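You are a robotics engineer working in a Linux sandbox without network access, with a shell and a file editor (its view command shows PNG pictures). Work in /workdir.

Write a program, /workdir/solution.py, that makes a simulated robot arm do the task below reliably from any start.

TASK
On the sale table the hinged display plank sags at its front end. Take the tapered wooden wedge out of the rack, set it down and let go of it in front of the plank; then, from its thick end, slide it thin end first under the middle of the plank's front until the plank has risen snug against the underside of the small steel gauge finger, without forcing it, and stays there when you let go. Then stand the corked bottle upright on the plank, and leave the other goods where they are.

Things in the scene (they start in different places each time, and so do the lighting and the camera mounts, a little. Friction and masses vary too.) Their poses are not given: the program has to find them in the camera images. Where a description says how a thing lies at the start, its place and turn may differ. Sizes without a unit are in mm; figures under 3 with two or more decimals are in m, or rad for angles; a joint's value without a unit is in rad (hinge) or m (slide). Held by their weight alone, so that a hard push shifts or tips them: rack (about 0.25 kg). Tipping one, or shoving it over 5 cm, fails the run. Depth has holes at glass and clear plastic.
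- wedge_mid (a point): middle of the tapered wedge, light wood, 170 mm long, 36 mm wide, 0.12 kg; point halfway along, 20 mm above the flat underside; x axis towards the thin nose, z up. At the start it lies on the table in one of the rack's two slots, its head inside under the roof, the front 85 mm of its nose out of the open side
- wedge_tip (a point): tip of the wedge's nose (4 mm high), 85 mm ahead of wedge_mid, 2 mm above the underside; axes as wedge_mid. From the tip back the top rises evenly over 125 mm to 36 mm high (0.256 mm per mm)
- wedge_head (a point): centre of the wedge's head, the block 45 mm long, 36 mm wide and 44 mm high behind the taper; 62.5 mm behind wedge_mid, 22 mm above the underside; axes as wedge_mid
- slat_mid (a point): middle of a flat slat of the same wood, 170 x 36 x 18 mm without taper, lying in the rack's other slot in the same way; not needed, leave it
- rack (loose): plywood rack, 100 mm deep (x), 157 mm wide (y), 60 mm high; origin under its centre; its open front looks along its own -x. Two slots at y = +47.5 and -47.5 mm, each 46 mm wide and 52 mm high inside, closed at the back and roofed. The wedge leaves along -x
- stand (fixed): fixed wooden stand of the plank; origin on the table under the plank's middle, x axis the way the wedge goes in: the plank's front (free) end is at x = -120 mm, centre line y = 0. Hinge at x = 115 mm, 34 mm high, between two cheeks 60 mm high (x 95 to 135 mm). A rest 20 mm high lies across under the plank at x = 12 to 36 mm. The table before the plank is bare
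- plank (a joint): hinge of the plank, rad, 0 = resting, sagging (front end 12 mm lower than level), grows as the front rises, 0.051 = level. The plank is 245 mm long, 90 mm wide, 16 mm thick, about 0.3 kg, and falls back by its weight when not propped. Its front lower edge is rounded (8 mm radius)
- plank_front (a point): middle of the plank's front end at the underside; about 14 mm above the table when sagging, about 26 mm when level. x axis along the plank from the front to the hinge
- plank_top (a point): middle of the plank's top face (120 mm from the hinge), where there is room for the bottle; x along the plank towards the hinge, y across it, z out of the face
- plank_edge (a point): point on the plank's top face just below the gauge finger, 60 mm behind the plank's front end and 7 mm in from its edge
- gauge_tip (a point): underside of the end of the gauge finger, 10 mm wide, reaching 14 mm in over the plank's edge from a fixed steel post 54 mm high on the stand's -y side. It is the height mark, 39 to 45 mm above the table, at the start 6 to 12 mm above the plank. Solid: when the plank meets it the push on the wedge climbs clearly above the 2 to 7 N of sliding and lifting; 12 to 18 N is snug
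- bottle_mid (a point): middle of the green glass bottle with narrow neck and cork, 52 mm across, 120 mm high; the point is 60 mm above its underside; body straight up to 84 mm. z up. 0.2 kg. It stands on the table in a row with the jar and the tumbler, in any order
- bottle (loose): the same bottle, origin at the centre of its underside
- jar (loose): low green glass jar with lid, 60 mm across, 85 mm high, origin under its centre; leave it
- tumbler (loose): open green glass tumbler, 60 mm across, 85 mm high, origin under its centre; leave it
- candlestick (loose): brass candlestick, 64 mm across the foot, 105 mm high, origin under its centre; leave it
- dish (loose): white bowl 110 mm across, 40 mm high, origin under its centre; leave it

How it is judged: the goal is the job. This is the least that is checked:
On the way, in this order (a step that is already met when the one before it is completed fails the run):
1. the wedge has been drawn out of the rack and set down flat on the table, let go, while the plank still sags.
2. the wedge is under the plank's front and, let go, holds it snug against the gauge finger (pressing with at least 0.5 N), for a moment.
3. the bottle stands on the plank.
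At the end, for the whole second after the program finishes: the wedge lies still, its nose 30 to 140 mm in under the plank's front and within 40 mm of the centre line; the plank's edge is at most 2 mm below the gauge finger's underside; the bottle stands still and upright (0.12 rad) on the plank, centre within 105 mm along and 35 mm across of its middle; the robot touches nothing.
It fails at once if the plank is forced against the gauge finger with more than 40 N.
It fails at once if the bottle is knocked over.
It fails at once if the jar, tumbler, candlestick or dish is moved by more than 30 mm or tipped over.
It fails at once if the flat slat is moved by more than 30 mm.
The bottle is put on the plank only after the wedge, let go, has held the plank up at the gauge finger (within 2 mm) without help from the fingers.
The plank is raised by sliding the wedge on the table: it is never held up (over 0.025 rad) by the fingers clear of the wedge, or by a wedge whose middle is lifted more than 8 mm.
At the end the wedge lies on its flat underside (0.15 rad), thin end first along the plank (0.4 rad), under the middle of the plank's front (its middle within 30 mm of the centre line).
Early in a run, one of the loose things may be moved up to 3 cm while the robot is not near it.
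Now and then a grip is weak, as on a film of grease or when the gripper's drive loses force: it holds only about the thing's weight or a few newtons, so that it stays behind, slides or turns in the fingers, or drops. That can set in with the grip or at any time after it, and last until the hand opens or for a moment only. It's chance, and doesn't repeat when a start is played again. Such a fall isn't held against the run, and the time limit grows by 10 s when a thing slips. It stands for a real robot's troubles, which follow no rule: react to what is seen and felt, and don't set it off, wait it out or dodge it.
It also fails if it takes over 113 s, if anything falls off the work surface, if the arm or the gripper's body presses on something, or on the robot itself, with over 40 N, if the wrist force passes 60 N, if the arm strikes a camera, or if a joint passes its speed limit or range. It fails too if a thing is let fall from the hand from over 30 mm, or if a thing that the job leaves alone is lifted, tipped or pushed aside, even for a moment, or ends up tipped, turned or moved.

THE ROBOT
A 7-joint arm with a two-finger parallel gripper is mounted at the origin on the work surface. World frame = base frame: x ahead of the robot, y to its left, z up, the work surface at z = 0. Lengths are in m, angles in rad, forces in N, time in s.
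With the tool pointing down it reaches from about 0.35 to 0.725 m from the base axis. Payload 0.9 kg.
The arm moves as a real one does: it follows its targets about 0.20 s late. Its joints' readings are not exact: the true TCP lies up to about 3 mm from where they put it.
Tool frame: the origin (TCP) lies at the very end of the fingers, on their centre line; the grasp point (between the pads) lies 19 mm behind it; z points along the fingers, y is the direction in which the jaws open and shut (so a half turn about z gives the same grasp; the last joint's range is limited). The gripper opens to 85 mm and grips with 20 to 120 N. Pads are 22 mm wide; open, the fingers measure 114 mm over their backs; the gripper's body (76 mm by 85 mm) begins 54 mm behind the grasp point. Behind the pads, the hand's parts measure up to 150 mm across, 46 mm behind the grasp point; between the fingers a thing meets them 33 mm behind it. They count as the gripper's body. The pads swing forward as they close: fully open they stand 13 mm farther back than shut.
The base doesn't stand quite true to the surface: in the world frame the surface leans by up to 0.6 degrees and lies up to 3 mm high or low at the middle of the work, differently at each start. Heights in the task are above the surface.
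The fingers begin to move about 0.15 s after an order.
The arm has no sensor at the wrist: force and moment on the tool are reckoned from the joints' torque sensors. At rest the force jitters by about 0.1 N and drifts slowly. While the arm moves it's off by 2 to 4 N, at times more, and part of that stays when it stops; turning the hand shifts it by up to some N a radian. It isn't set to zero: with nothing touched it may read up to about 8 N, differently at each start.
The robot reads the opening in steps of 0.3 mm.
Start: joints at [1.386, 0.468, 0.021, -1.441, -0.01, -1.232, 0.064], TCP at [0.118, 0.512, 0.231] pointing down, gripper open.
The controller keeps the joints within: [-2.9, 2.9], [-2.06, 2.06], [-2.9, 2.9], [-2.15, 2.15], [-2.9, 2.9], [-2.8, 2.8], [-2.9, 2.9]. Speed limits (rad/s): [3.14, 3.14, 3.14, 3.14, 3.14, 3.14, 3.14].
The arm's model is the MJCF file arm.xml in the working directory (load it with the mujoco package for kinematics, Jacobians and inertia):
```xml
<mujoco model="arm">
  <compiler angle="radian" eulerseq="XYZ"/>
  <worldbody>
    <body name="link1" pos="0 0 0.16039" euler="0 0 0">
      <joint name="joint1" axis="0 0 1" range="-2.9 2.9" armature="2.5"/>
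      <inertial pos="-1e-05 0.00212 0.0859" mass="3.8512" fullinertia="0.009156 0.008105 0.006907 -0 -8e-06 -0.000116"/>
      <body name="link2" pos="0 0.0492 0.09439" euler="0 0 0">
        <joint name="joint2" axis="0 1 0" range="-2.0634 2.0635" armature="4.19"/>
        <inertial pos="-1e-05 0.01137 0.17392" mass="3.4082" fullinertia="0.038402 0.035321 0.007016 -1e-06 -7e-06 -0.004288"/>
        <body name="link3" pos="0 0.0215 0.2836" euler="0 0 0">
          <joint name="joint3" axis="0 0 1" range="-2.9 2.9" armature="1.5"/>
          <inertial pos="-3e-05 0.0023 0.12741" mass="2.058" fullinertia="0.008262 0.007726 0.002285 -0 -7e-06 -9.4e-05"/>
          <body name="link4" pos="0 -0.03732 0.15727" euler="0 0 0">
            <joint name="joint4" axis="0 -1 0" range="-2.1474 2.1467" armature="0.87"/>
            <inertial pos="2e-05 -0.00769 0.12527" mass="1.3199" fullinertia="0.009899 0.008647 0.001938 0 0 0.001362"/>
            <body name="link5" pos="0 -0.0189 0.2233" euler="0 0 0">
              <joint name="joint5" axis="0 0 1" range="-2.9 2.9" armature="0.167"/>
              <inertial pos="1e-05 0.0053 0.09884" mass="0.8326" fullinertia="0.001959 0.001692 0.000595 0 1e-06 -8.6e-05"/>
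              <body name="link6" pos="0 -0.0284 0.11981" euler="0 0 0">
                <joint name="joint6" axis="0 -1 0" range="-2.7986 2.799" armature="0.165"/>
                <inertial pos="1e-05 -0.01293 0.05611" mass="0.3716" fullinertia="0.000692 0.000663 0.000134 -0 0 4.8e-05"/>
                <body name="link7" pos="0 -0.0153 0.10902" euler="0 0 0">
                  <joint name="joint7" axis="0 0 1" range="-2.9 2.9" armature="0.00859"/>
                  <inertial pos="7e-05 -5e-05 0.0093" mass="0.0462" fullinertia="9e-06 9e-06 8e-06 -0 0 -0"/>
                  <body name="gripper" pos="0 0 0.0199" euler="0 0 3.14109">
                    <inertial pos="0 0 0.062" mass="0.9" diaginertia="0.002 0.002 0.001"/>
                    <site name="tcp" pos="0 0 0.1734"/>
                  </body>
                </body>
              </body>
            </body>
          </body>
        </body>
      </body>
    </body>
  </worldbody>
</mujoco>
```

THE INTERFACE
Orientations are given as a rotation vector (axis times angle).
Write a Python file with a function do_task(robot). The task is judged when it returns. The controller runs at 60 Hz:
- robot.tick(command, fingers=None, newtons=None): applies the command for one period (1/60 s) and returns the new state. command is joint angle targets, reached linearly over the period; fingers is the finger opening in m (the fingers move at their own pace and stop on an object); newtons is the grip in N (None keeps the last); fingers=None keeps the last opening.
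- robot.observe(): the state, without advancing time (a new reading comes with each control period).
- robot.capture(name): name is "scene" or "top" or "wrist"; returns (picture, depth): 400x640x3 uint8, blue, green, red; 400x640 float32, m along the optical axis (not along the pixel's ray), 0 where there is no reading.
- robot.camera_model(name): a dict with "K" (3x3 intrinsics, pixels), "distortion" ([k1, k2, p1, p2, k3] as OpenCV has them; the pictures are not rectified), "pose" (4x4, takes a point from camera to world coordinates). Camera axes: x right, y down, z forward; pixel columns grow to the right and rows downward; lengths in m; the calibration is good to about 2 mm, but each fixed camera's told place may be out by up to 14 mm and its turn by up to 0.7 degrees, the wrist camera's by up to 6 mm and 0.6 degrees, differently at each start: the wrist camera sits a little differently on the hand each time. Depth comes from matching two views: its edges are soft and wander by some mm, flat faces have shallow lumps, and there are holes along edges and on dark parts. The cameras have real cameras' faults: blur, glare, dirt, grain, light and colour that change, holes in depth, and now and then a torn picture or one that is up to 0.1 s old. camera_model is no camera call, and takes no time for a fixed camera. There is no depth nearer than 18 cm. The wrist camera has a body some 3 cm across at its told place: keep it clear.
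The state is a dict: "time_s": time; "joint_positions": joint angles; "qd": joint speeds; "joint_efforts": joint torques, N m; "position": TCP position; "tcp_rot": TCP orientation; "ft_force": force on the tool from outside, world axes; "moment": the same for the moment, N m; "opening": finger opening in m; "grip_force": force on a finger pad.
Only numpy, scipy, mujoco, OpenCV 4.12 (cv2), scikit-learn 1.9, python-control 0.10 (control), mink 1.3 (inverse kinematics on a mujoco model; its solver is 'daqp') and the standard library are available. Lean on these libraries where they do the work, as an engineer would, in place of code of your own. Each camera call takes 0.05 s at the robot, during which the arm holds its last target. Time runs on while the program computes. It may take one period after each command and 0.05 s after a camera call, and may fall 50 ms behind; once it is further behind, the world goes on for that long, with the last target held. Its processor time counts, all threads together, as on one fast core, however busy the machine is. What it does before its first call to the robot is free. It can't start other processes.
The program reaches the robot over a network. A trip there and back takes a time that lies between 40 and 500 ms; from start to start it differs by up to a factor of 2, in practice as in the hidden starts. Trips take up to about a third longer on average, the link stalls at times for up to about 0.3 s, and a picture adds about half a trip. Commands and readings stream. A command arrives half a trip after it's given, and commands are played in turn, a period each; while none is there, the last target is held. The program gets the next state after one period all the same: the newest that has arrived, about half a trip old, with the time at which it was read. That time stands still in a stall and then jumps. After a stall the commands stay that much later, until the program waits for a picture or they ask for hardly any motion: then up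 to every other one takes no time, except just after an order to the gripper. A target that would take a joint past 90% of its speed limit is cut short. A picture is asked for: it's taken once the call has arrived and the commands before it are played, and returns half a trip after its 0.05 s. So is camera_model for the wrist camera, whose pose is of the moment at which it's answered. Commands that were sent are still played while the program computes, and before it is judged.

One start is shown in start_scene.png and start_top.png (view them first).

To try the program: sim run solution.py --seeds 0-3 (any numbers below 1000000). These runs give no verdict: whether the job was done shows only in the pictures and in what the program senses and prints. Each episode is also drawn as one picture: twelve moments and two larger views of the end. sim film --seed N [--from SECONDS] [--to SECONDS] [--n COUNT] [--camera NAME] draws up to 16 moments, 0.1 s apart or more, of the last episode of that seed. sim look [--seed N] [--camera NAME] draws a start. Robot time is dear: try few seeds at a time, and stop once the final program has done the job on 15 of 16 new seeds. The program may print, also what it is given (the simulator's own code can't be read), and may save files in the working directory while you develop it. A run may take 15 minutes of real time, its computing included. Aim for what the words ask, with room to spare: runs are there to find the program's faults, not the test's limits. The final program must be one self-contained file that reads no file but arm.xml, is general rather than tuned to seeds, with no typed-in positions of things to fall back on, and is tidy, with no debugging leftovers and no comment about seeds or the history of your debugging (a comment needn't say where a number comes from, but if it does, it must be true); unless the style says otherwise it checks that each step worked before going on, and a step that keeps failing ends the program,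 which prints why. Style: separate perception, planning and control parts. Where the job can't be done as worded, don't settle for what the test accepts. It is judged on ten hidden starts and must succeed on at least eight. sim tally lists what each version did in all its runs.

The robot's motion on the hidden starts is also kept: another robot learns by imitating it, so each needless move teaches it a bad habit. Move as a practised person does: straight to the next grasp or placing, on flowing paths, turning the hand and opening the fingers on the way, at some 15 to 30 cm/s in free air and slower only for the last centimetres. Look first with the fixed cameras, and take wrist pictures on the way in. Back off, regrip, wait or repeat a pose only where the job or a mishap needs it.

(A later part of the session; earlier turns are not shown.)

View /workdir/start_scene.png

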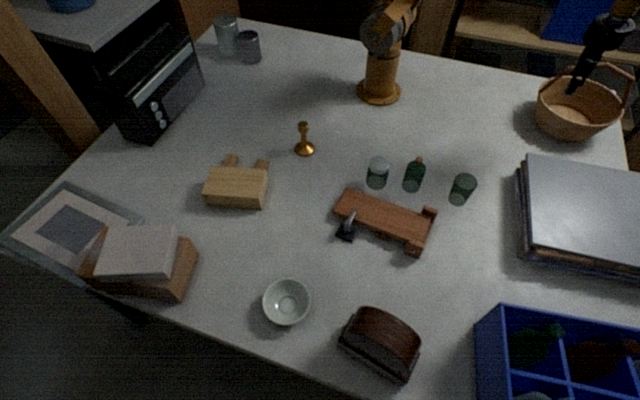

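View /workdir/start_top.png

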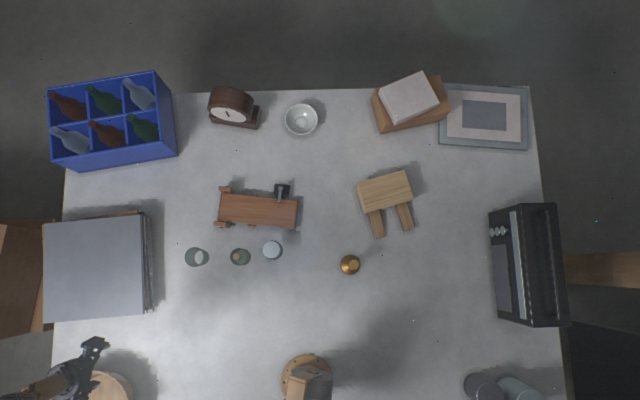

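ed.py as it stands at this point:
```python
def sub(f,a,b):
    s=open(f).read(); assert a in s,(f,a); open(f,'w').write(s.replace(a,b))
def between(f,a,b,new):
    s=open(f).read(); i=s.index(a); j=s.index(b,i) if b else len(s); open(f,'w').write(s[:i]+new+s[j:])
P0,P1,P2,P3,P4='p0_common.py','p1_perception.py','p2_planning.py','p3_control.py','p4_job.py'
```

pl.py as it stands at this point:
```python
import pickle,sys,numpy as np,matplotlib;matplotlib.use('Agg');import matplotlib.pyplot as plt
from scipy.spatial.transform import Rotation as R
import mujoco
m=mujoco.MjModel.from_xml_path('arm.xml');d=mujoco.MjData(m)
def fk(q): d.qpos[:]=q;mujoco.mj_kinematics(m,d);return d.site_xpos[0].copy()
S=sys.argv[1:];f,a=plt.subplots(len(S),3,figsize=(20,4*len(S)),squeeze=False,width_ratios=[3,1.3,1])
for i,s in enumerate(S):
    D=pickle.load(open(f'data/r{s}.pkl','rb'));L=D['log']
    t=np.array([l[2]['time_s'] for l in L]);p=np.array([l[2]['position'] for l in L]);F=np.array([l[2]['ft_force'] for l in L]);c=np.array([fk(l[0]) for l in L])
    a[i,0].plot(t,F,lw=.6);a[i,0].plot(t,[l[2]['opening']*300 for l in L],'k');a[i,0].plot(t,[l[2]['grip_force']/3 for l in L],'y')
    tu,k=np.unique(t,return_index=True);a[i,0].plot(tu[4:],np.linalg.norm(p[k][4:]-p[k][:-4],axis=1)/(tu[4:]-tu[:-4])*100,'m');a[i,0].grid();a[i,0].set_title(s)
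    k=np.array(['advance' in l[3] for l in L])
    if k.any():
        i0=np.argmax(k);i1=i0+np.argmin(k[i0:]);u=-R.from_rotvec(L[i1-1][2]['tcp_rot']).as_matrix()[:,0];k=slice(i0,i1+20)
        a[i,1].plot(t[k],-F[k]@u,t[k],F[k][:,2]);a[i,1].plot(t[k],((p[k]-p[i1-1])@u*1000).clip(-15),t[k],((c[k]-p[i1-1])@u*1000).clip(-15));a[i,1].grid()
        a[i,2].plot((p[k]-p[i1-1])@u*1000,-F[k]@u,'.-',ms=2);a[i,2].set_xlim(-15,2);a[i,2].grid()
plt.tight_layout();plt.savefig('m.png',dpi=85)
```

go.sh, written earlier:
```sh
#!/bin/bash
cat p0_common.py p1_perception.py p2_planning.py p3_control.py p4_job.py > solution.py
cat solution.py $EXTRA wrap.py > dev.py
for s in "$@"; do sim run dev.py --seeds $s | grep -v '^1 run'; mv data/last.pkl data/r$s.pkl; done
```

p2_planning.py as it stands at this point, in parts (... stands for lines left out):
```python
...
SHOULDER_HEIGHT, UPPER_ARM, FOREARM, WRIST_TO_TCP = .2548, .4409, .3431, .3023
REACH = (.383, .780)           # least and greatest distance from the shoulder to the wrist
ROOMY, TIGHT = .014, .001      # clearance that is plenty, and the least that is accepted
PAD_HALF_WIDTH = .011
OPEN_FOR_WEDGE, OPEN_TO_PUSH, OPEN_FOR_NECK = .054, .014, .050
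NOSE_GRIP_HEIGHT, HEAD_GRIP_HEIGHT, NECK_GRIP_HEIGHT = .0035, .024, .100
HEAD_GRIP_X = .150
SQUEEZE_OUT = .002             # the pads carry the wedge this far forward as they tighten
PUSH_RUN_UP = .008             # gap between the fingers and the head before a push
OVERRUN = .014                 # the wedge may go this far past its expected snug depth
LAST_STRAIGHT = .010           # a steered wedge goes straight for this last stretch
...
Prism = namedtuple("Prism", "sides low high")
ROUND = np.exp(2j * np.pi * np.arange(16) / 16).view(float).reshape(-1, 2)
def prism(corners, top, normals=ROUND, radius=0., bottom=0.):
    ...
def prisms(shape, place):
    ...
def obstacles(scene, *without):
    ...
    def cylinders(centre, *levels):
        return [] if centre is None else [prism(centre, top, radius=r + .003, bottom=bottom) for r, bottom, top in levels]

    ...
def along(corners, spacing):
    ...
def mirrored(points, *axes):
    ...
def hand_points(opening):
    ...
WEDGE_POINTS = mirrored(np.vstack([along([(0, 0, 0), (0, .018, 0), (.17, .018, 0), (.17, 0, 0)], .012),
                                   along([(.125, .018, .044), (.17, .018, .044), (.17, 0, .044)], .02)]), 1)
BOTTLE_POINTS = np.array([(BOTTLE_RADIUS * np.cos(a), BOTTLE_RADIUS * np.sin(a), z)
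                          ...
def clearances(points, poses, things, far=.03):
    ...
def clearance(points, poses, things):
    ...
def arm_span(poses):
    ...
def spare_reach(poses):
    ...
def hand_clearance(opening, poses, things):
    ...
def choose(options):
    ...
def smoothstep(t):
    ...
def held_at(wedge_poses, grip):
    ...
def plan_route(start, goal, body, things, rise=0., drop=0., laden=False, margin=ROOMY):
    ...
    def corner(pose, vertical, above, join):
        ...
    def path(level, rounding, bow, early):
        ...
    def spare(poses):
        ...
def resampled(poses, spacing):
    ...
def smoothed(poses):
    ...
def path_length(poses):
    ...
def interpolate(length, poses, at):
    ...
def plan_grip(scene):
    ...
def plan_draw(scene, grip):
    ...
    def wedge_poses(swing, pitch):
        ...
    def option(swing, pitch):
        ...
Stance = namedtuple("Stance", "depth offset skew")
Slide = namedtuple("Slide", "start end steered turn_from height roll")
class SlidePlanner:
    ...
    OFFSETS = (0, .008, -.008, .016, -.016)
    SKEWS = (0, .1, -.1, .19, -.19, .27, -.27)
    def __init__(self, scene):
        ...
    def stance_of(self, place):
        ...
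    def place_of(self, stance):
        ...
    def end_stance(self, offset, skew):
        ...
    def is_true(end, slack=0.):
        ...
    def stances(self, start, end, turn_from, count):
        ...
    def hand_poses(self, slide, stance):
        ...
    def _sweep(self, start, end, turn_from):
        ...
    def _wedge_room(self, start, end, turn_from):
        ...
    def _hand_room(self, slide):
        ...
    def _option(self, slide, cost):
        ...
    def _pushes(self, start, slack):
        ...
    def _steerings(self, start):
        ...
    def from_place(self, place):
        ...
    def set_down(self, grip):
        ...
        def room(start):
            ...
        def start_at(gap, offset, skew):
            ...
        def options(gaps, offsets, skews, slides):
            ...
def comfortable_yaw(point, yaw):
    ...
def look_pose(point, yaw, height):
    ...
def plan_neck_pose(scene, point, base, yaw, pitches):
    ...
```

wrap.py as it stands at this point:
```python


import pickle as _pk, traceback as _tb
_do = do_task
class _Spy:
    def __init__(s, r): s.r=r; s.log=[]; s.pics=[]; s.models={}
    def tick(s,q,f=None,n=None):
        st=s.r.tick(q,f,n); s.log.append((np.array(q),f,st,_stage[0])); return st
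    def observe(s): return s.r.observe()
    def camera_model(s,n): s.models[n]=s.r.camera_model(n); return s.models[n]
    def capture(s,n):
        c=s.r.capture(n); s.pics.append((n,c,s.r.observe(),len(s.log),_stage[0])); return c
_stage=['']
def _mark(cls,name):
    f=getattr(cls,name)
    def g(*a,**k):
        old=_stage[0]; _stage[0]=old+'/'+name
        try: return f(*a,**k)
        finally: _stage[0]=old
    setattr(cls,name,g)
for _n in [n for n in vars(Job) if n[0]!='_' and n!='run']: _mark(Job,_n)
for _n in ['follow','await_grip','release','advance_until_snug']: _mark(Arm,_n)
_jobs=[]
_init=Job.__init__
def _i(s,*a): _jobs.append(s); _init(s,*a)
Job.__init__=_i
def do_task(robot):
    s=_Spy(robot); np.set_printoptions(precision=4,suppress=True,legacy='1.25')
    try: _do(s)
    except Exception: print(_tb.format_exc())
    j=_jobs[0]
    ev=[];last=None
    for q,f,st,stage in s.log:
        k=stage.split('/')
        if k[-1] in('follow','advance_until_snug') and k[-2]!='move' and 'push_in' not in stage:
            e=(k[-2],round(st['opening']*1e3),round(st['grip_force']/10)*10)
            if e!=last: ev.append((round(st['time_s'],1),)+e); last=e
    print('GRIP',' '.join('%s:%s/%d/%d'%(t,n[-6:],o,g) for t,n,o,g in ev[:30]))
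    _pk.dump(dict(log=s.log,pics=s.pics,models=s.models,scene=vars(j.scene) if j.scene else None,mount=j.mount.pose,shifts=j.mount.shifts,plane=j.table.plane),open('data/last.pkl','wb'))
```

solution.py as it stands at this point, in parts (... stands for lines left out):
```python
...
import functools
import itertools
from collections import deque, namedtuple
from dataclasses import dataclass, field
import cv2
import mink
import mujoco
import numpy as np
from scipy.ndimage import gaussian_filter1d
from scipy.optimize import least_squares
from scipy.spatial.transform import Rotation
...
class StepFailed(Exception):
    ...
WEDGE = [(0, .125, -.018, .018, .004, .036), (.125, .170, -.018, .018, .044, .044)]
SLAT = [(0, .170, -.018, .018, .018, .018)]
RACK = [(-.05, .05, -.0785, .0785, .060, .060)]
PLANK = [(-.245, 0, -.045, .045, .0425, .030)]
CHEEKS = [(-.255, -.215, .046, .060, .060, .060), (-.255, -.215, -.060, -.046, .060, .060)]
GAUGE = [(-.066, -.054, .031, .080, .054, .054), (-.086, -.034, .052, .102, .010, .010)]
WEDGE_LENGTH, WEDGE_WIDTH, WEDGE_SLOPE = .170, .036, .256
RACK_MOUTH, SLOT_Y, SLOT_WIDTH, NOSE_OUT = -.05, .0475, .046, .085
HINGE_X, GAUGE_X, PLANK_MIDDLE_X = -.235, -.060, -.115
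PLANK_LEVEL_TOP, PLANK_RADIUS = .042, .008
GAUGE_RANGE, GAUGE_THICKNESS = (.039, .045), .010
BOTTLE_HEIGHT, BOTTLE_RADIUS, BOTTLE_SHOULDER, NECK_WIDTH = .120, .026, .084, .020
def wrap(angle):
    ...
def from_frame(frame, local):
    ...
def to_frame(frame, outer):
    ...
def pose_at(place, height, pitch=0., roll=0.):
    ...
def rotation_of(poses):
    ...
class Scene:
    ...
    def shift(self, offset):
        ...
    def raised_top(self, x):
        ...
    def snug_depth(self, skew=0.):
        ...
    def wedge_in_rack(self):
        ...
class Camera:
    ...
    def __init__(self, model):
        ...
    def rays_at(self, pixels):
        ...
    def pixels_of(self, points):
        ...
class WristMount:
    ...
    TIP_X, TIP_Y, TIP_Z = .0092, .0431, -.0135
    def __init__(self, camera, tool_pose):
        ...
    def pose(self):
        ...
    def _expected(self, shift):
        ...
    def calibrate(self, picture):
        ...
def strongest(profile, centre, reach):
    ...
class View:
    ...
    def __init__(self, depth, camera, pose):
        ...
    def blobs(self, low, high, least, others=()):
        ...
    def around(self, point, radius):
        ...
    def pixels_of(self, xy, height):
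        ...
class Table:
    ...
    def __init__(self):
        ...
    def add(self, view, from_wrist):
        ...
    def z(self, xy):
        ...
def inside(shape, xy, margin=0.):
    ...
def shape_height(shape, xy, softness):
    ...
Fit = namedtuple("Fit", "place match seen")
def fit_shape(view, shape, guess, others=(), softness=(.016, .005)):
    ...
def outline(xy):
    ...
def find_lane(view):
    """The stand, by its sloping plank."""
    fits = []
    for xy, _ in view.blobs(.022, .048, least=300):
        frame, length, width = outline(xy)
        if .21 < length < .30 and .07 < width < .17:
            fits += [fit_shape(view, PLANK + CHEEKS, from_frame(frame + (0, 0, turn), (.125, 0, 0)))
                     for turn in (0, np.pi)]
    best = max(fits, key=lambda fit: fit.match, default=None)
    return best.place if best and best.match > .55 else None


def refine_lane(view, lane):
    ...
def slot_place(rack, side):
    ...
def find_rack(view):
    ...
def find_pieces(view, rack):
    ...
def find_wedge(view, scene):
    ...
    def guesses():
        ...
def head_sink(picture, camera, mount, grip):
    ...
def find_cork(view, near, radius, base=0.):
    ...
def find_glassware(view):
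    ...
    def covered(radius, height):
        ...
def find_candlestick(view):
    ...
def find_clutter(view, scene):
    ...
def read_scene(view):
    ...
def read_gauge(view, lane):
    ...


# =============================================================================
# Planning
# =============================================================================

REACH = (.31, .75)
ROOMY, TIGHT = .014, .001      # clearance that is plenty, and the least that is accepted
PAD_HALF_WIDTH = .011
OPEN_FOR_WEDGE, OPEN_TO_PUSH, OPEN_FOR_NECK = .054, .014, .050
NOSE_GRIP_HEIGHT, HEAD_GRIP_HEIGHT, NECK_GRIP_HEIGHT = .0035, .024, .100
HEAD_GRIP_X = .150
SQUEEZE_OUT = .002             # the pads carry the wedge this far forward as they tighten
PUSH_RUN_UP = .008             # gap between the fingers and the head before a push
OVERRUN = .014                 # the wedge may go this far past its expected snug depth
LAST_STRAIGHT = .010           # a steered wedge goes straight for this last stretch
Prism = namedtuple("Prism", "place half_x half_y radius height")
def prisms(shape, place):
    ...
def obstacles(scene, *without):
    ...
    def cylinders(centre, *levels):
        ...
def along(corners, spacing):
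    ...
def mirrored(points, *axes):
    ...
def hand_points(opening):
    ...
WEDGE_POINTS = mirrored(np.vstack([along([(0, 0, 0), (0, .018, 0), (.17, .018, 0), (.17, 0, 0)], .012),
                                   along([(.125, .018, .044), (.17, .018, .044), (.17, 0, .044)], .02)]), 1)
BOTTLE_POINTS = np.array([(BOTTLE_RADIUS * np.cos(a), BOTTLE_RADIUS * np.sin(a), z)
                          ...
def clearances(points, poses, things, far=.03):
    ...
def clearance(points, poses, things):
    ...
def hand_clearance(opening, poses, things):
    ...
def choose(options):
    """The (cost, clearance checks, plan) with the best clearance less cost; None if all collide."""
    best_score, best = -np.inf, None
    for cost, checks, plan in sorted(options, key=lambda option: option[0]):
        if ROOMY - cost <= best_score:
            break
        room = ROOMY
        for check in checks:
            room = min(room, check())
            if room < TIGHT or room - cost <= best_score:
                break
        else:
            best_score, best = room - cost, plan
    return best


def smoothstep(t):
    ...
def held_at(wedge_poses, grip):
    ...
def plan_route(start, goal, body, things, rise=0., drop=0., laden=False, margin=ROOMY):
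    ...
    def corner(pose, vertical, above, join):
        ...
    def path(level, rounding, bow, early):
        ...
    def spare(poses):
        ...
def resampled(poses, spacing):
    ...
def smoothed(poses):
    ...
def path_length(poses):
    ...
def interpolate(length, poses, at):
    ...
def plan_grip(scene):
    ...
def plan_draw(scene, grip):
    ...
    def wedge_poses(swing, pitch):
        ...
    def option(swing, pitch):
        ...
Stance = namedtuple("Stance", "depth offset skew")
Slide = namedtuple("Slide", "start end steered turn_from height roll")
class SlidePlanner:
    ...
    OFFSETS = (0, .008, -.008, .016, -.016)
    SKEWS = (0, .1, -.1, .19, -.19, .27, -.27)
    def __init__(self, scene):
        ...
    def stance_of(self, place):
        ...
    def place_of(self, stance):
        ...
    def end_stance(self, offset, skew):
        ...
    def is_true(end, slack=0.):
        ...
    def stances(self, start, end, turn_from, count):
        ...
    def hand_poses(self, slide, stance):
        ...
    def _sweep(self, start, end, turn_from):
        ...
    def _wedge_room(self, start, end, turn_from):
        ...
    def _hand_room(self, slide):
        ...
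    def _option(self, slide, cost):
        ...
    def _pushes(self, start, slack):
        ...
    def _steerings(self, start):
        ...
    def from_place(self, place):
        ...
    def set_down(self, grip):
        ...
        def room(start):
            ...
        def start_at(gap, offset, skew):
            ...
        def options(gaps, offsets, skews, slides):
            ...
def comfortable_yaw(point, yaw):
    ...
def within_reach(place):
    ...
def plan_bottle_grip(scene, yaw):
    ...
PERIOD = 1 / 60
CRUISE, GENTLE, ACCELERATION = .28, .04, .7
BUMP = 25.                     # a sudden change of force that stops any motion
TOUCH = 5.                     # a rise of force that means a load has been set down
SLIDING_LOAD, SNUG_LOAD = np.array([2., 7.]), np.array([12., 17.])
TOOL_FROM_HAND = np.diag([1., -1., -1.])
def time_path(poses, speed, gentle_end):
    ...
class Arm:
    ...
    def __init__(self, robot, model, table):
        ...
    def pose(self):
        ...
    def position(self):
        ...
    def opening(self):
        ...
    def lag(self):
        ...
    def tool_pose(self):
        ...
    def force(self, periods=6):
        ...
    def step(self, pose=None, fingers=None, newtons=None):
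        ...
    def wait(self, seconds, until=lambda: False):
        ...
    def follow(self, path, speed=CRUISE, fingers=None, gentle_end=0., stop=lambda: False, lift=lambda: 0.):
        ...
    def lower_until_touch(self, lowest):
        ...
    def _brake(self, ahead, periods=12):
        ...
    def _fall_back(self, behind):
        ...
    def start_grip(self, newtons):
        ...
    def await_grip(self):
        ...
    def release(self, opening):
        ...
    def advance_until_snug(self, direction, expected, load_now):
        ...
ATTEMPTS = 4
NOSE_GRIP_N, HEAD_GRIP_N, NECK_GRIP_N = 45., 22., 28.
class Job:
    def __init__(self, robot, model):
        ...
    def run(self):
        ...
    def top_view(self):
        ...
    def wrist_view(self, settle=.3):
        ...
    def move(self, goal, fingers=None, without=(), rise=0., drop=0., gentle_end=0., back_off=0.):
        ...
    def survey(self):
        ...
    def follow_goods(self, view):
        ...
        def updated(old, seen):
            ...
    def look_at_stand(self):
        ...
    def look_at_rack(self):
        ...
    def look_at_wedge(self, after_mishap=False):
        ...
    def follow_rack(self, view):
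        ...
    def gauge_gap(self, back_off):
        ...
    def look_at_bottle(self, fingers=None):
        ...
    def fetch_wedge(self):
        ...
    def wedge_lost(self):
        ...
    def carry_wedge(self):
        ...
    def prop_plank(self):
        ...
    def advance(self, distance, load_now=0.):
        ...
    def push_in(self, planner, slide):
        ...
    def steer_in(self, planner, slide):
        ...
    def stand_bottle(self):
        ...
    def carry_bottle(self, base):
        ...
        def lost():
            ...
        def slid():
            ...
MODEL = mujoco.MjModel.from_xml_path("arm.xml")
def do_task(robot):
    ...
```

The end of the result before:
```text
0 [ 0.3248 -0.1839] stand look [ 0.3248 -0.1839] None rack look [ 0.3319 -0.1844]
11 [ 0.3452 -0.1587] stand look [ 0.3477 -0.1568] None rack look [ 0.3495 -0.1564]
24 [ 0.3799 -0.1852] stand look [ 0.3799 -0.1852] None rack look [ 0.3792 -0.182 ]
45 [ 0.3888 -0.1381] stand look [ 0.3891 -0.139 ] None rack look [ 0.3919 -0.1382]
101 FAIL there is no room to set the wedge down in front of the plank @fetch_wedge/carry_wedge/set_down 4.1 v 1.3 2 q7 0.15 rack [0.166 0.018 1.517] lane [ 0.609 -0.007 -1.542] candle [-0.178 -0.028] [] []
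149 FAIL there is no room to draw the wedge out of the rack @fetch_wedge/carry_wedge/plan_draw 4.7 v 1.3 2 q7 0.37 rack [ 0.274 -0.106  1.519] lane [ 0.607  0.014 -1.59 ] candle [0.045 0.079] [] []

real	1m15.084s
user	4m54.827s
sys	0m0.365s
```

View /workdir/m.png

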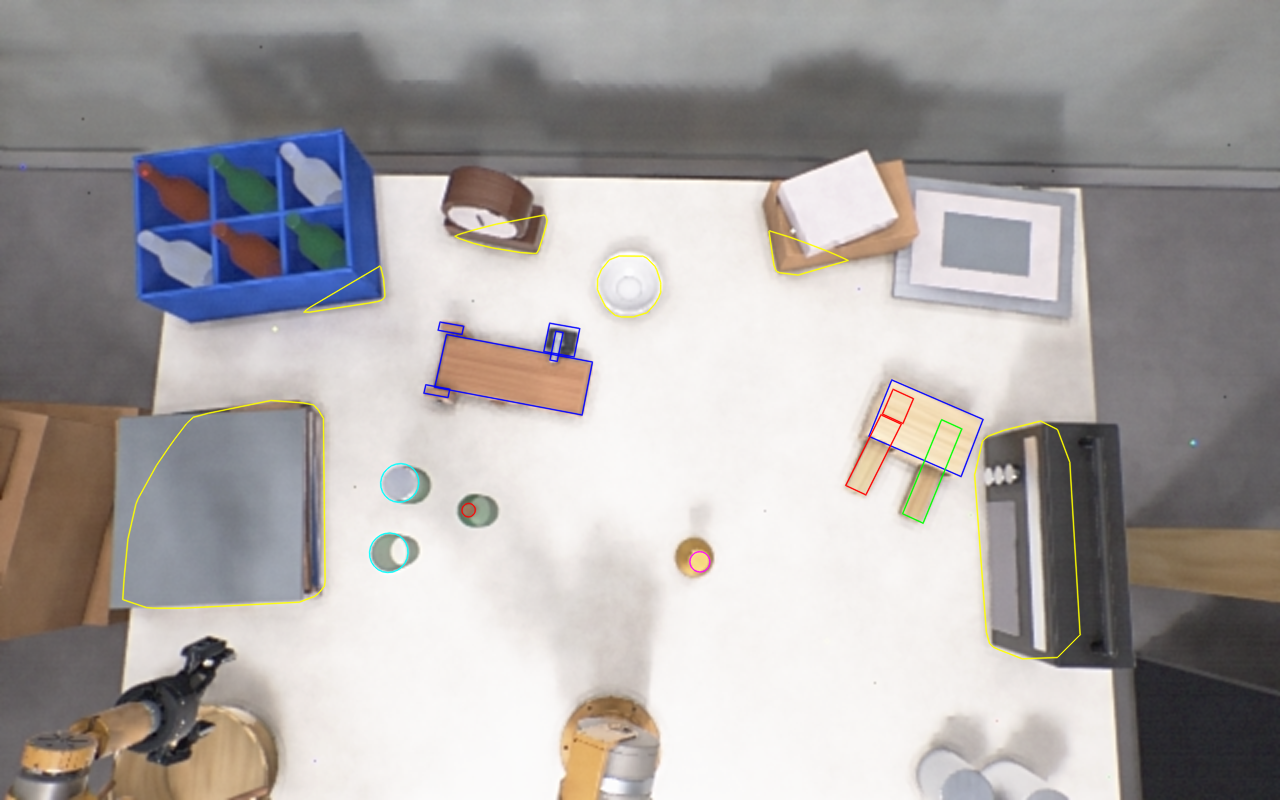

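```bash
cd /workdir; python - <<'E'
from ed import *
sub(P2,"ROOMY, TIGHT = .014, .001      # clearance that is plenty, and the least that is accepted","ROOMY, TIGHT = .014, .001      # clearance that is plenty, and the least that is trusted\nOVERSIZE = .003                # round things are modelled this much too big")
sub(P2,"radius=r + .003, bottom=bottom) for r, bottom, top in levels]","radius=r + OVERSIZE, bottom=bottom)\n                                          for r, bottom, top in levels]")
between(P2,"        room = ROOMY\n        for check","    return best","""        room = ROOMY
        for check in checks:
            room = min(room, check())
            score = room - cost - 2 * ROOMY * (room < TIGHT)
            if room < -OVERSIZE or score <= best_score:
                break
        else:
            best_score, best = score, plan
""")
sub('wrap.py',"        st=s.r.tick(q,f,n);","""        for j in globals().get('_inject',[]):
            if _stage[0].endswith(j['stage']):
                j['n']=j.get('n',0)+1
                if j['n']==j['at']: f=j['open']
                if j['n']==j['at']+j['for']: f=0.
        st=s.r.tick(q,f,n);""")
E
echo "_inject=[{'stage':'carry_wedge/follow','at':15,'for':14,'open':.04},{'stage':'carry_bottle/follow','at':55,'for':10,'open':.026}]" > i1.py
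echo "_inject=[{'stage':'carry_wedge/follow','at':150,'for':12,'open':.04},{'stage':'carry_bottle/follow','at':75,'for':10,'open':.026}]" > i2.py
EXTRA=i1.py ./go.sh 45; EXTRA=i2.py ./go.sh 2 46
```

```text
seed 45: ran (41.74 s, 2.2 s of it while the program computed)
  peaks (forces smoothed over 0.04 s; joint_speed as a share of its limit): {'wrist_N': 19.59, 'joint_speed': 0.39}
  printed:
    gauge (0.043436974, 0.032903735606300694) [-0.0158  0.0113]
    rack [0.0018 0.0016 0.0039] [-0.1351  0.0475 -0.0102]
    candle [ 0.0047 -0.0038] [-0.0619  0.07  ]
    sink 0.010603310566584005
    wedge [ 0.0245  0.0017 -0.0252]
    The wedge slipped on the way; taking it again.
    sink 0.003926330653931414
    wedge [-0.001  -0.0015  0.004 ]
    slide [-0.0269 -0.0019  0.604 ] [0.098 0.016 0.27 ] (True, 0.4, 0.024, 0.0)
    snug True [0.0002 0.0103 8.116  3.616  7.7367]
    gauge (0.043324262, 0.043352217818294916) [0.0984 0.0153 0.2619]
    cork [ 0.0033 -0.0001] 0.0
    Stopped: the bottle is not standing upright anywhere in view.
    GRIP 9.0:_wedge/35/50 9.6:_wedge/36/0 9.6:_wedge/38/0 9.6:_wedge/39/0 9.6:_wedge/40/0 9.8:_wedge/39/0 9.8:_wedge/36/0 9.8:_wedge/34/40 9.8:_wedge/34/50 9.8:_wedge/34/40 15.8:_wedge/35/50 23.5:eer_in/35/20 25.4:dvance/35/20 34.6:bottle/19/30 36.0:bottle/21/10 36.0:bottle/23/0 36.0:bottle/24/0 36.0:bottle/25/0 36.0:bottle/26/0 36.1:bottle/25/0 36.1:bottle/23/0 36.2:bottle/20/0 36.2:bottle/19/0 36.2:bottle/18/0 36.2:bottle/15/0 36.2:bottle/13/0 36.3:bottle/7/0 36.3:bottle/3/0 36.3:bottle/1/0 36.3:bottle/0/0
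seed 45 drawn, picture: /workdir/pics/film_37_45.png
seed 2: ran (16.16 s, 0.85 s of it while the program computed)
  peaks (forces smoothed over 0.04 s; joint_speed as a share of its limit): {'wrist_N': 22.13, 'joint_speed': 0.67}
  printed:
    gauge (0.040577166, 0.03292251763192097) [-0.0132 -0.0046]
    rack [-0.0016  0.003   0.0292] [-0.1327 -0.0475  0.0001]
    sink 0.002396924755419825
    Traceback (most recent call last):
      File "/workdir/dev.py", line 1485, in do_task
        try: _do(s)
             ~~~^^^
      File "/workdir/dev.py", line 1448, in do_task
        Job(robot, MODEL).run()
        ~~~~~~~~~~~~~~~~~~~~~^^
      File "/workdir/dev.py", line 1162, in run
        self.fetch_wedge()
        ~~~~~~~~~~~~~~~~^^
      File "/workdir/dev.py", line 1474, in g
        try: return f(*a,**k)
                    ~^^^^^^^^
      File "/workdir/dev.py", line 1320, in fetch_wedge
        self.look_at_wedge(after_mishap=not arrived)
        ~~~~~~~~~~~~~~~~~~^^^^^^^^^^^^^^^^^^^^^^^^^^
      File "/workdir/dev.py", line 1474, in g
        try: return f(*a,**k)
                    ~^^^^^^^^
      File "/workdir/dev.py", line 1267, in look_at_wedge
        found = find_wedge(view, scene)
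      File "/workdir/dev.py", line 389, in find_wedge
        for guess in guesses():
                     ~~~~~~~^^
      File "/workdir/dev.py", line 382, in guesses
        for xy, height in view.blobs(.007, .05, 100, others):
                          ~~~~~~~~~~^^^^^^^^^^^^^^^^^^^^^^^^
      File "/workdir/dev.py", line 227, in blobs
        mask[mask] = ~inside(shape, to_frame(place, self.xy[mask]), .004)
                      ^^^^^^
    UnboundLocalError: cannot access local variable 'inside' where it is not associated with a value
    
    GRIP 9.0:_wedge/35/50 12.2:_wedge/36/0 12.3:_wedge/40/0 12.4:_wedge/39/0 12.5:_wedge/37/0 12.5:_wedge/35/0 12.5:_wedge/33/0 12.5:_wedge/30/0 12.5:_wedge/28/0 12.5:_wedge/26/0 12.6:_wedge/24/0 12.6:_wedge/22/0 12.6:_wedge/19/0 12.6:_wedge/17/0 12.7:_wedge/9/0 12.7:_wedge/7/0 12.7:_wedge/6/0 12.7:_wedge/3/0 12.7:_wedge/1/0 12.7:_wedge/0/0
seed 2 drawn, picture: /workdir/pics/film_38_2.png
seed 46: ran (36.2 s, 0.92 s of it while the program computed)
  peaks (forces smoothed over 0.04 s; joint_speed as a share of its limit): {'wrist_N': 45.71, 'joint_speed': 0.57}
  printed:
    gauge (0.04244925, 0.03290641436163952) [-0.0039  0.0083]
    rack [-0.0008 -0.0011  0.0079] [-0.1324 -0.0455 -0.0179]
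    sink 0.001331898901333684
    wedge [ 0.1059 -0.0649  1.0963]
    The wedge slipped on the way; taking it again.
    sink 0.003519194999975666
    wedge [-0.0008  0.0006 -0.0003]
    slide [-0.0112  0.0006 -0.0003] [ 0.0952  0.0006 -0.0003] (False, 0.0, 0.016, 0)
    snug True [0.0008 0.0055 1.8446 1.8446 4.5102]
    gauge (0.042577915, 0.042502006383541444) [ 0.0953  0.0017 -0.0097]
    cork [ 0.0002 -0.0014] 0.0
    slid 0.0
    cork [-0.0066 -0.0033] 0.04230806
    GRIP 8.6:_wedge/35/50 11.8:_wedge/35/30 11.8:_wedge/36/0 11.8:_wedge/38/0 11.8:_wedge/39/0 11.8:_wedge/40/0 12.0:_wedge/39/0 12.0:_wedge/37/0 12.0:_wedge/35/0 12.0:_wedge/33/0 12.0:_wedge/30/0 12.1:_wedge/28/0 12.1:_wedge/20/0 12.1:_wedge/18/0 12.1:_wedge/15/0 12.2:_wedge/13/0 12.2:_wedge/12/0 12.2:_wedge/10/0 12.2:_wedge/8/0 12.2:_wedge/6/0 12.2:_wedge/1/0 12.3:_wedge/0/0 16.3:_wedge/35/50 31.0:bottle/20/30 31.5:bottle/19/30 32.6:bottle/20/20 32.6:bottle/22/0 32.7:bottle/24/0 32.7:bottle/26/0
seed 46 drawn, picture: /workdir/pics/film_39_46.png
```

```bash
cd /workdir; wc -l p?_*.py; grep -n "^def \|^class " p2_planning.py; sim film --seed 45 --from 35.6 --to 38.6 --n 12 --camera top;  sim film --seed 2 --from 12 --to 14.2 --n 12 --camera scene; sim film --seed 46 --from 11.6 --to 13.8 --n 12 --camera scene; python pl.py 45 46
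```

View /workdir/pics/film_37_45.png

View /workdir/pics/film_38_2.png

View /workdir/m.png

```text
  124 p0_common.py
  394 p1_perception.py
  425 p2_planning.py
  195 p3_control.py
  312 p4_job.py
 1450 total
23:def prism(corners, top, normals=ROUND, radius=0., bottom=0.):
29:def prisms(shape, place):
35:def obstacles(scene, *without):
55:def along(corners, spacing):
62:def mirrored(points, *axes):
69:def hand_points(opening):
87:def clearances(points, poses, things, far=.03):
103:def clearance(points, poses, things):
107:def arm_span(poses):
113:def spare_reach(poses):
118:def hand_clearance(opening, poses, things):
123:def choose(options):
140:def smoothstep(t):
145:def held_at(wedge_poses, grip):
152:def plan_route(start, goal, body, things, rise=0., drop=0., laden=False, margin=ROOMY):
209:def resampled(poses, spacing):
214:def smoothed(poses):
220:def path_length(poses):
227:def interpolate(length, poses, at):
231:def plan_grip(scene):
237:def plan_draw(scene, grip):
286:class SlidePlanner:
399:def comfortable_yaw(point, yaw):
405:def look_pose(point, yaw, height):
414:def plan_neck_pose(scene, point, base, yaw, pitches):
picture: /workdir/pics/part_4_45.png
picture: /workdir/pics/part_5_2.png
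picture: /workdir/pics/part_6_46.png
```

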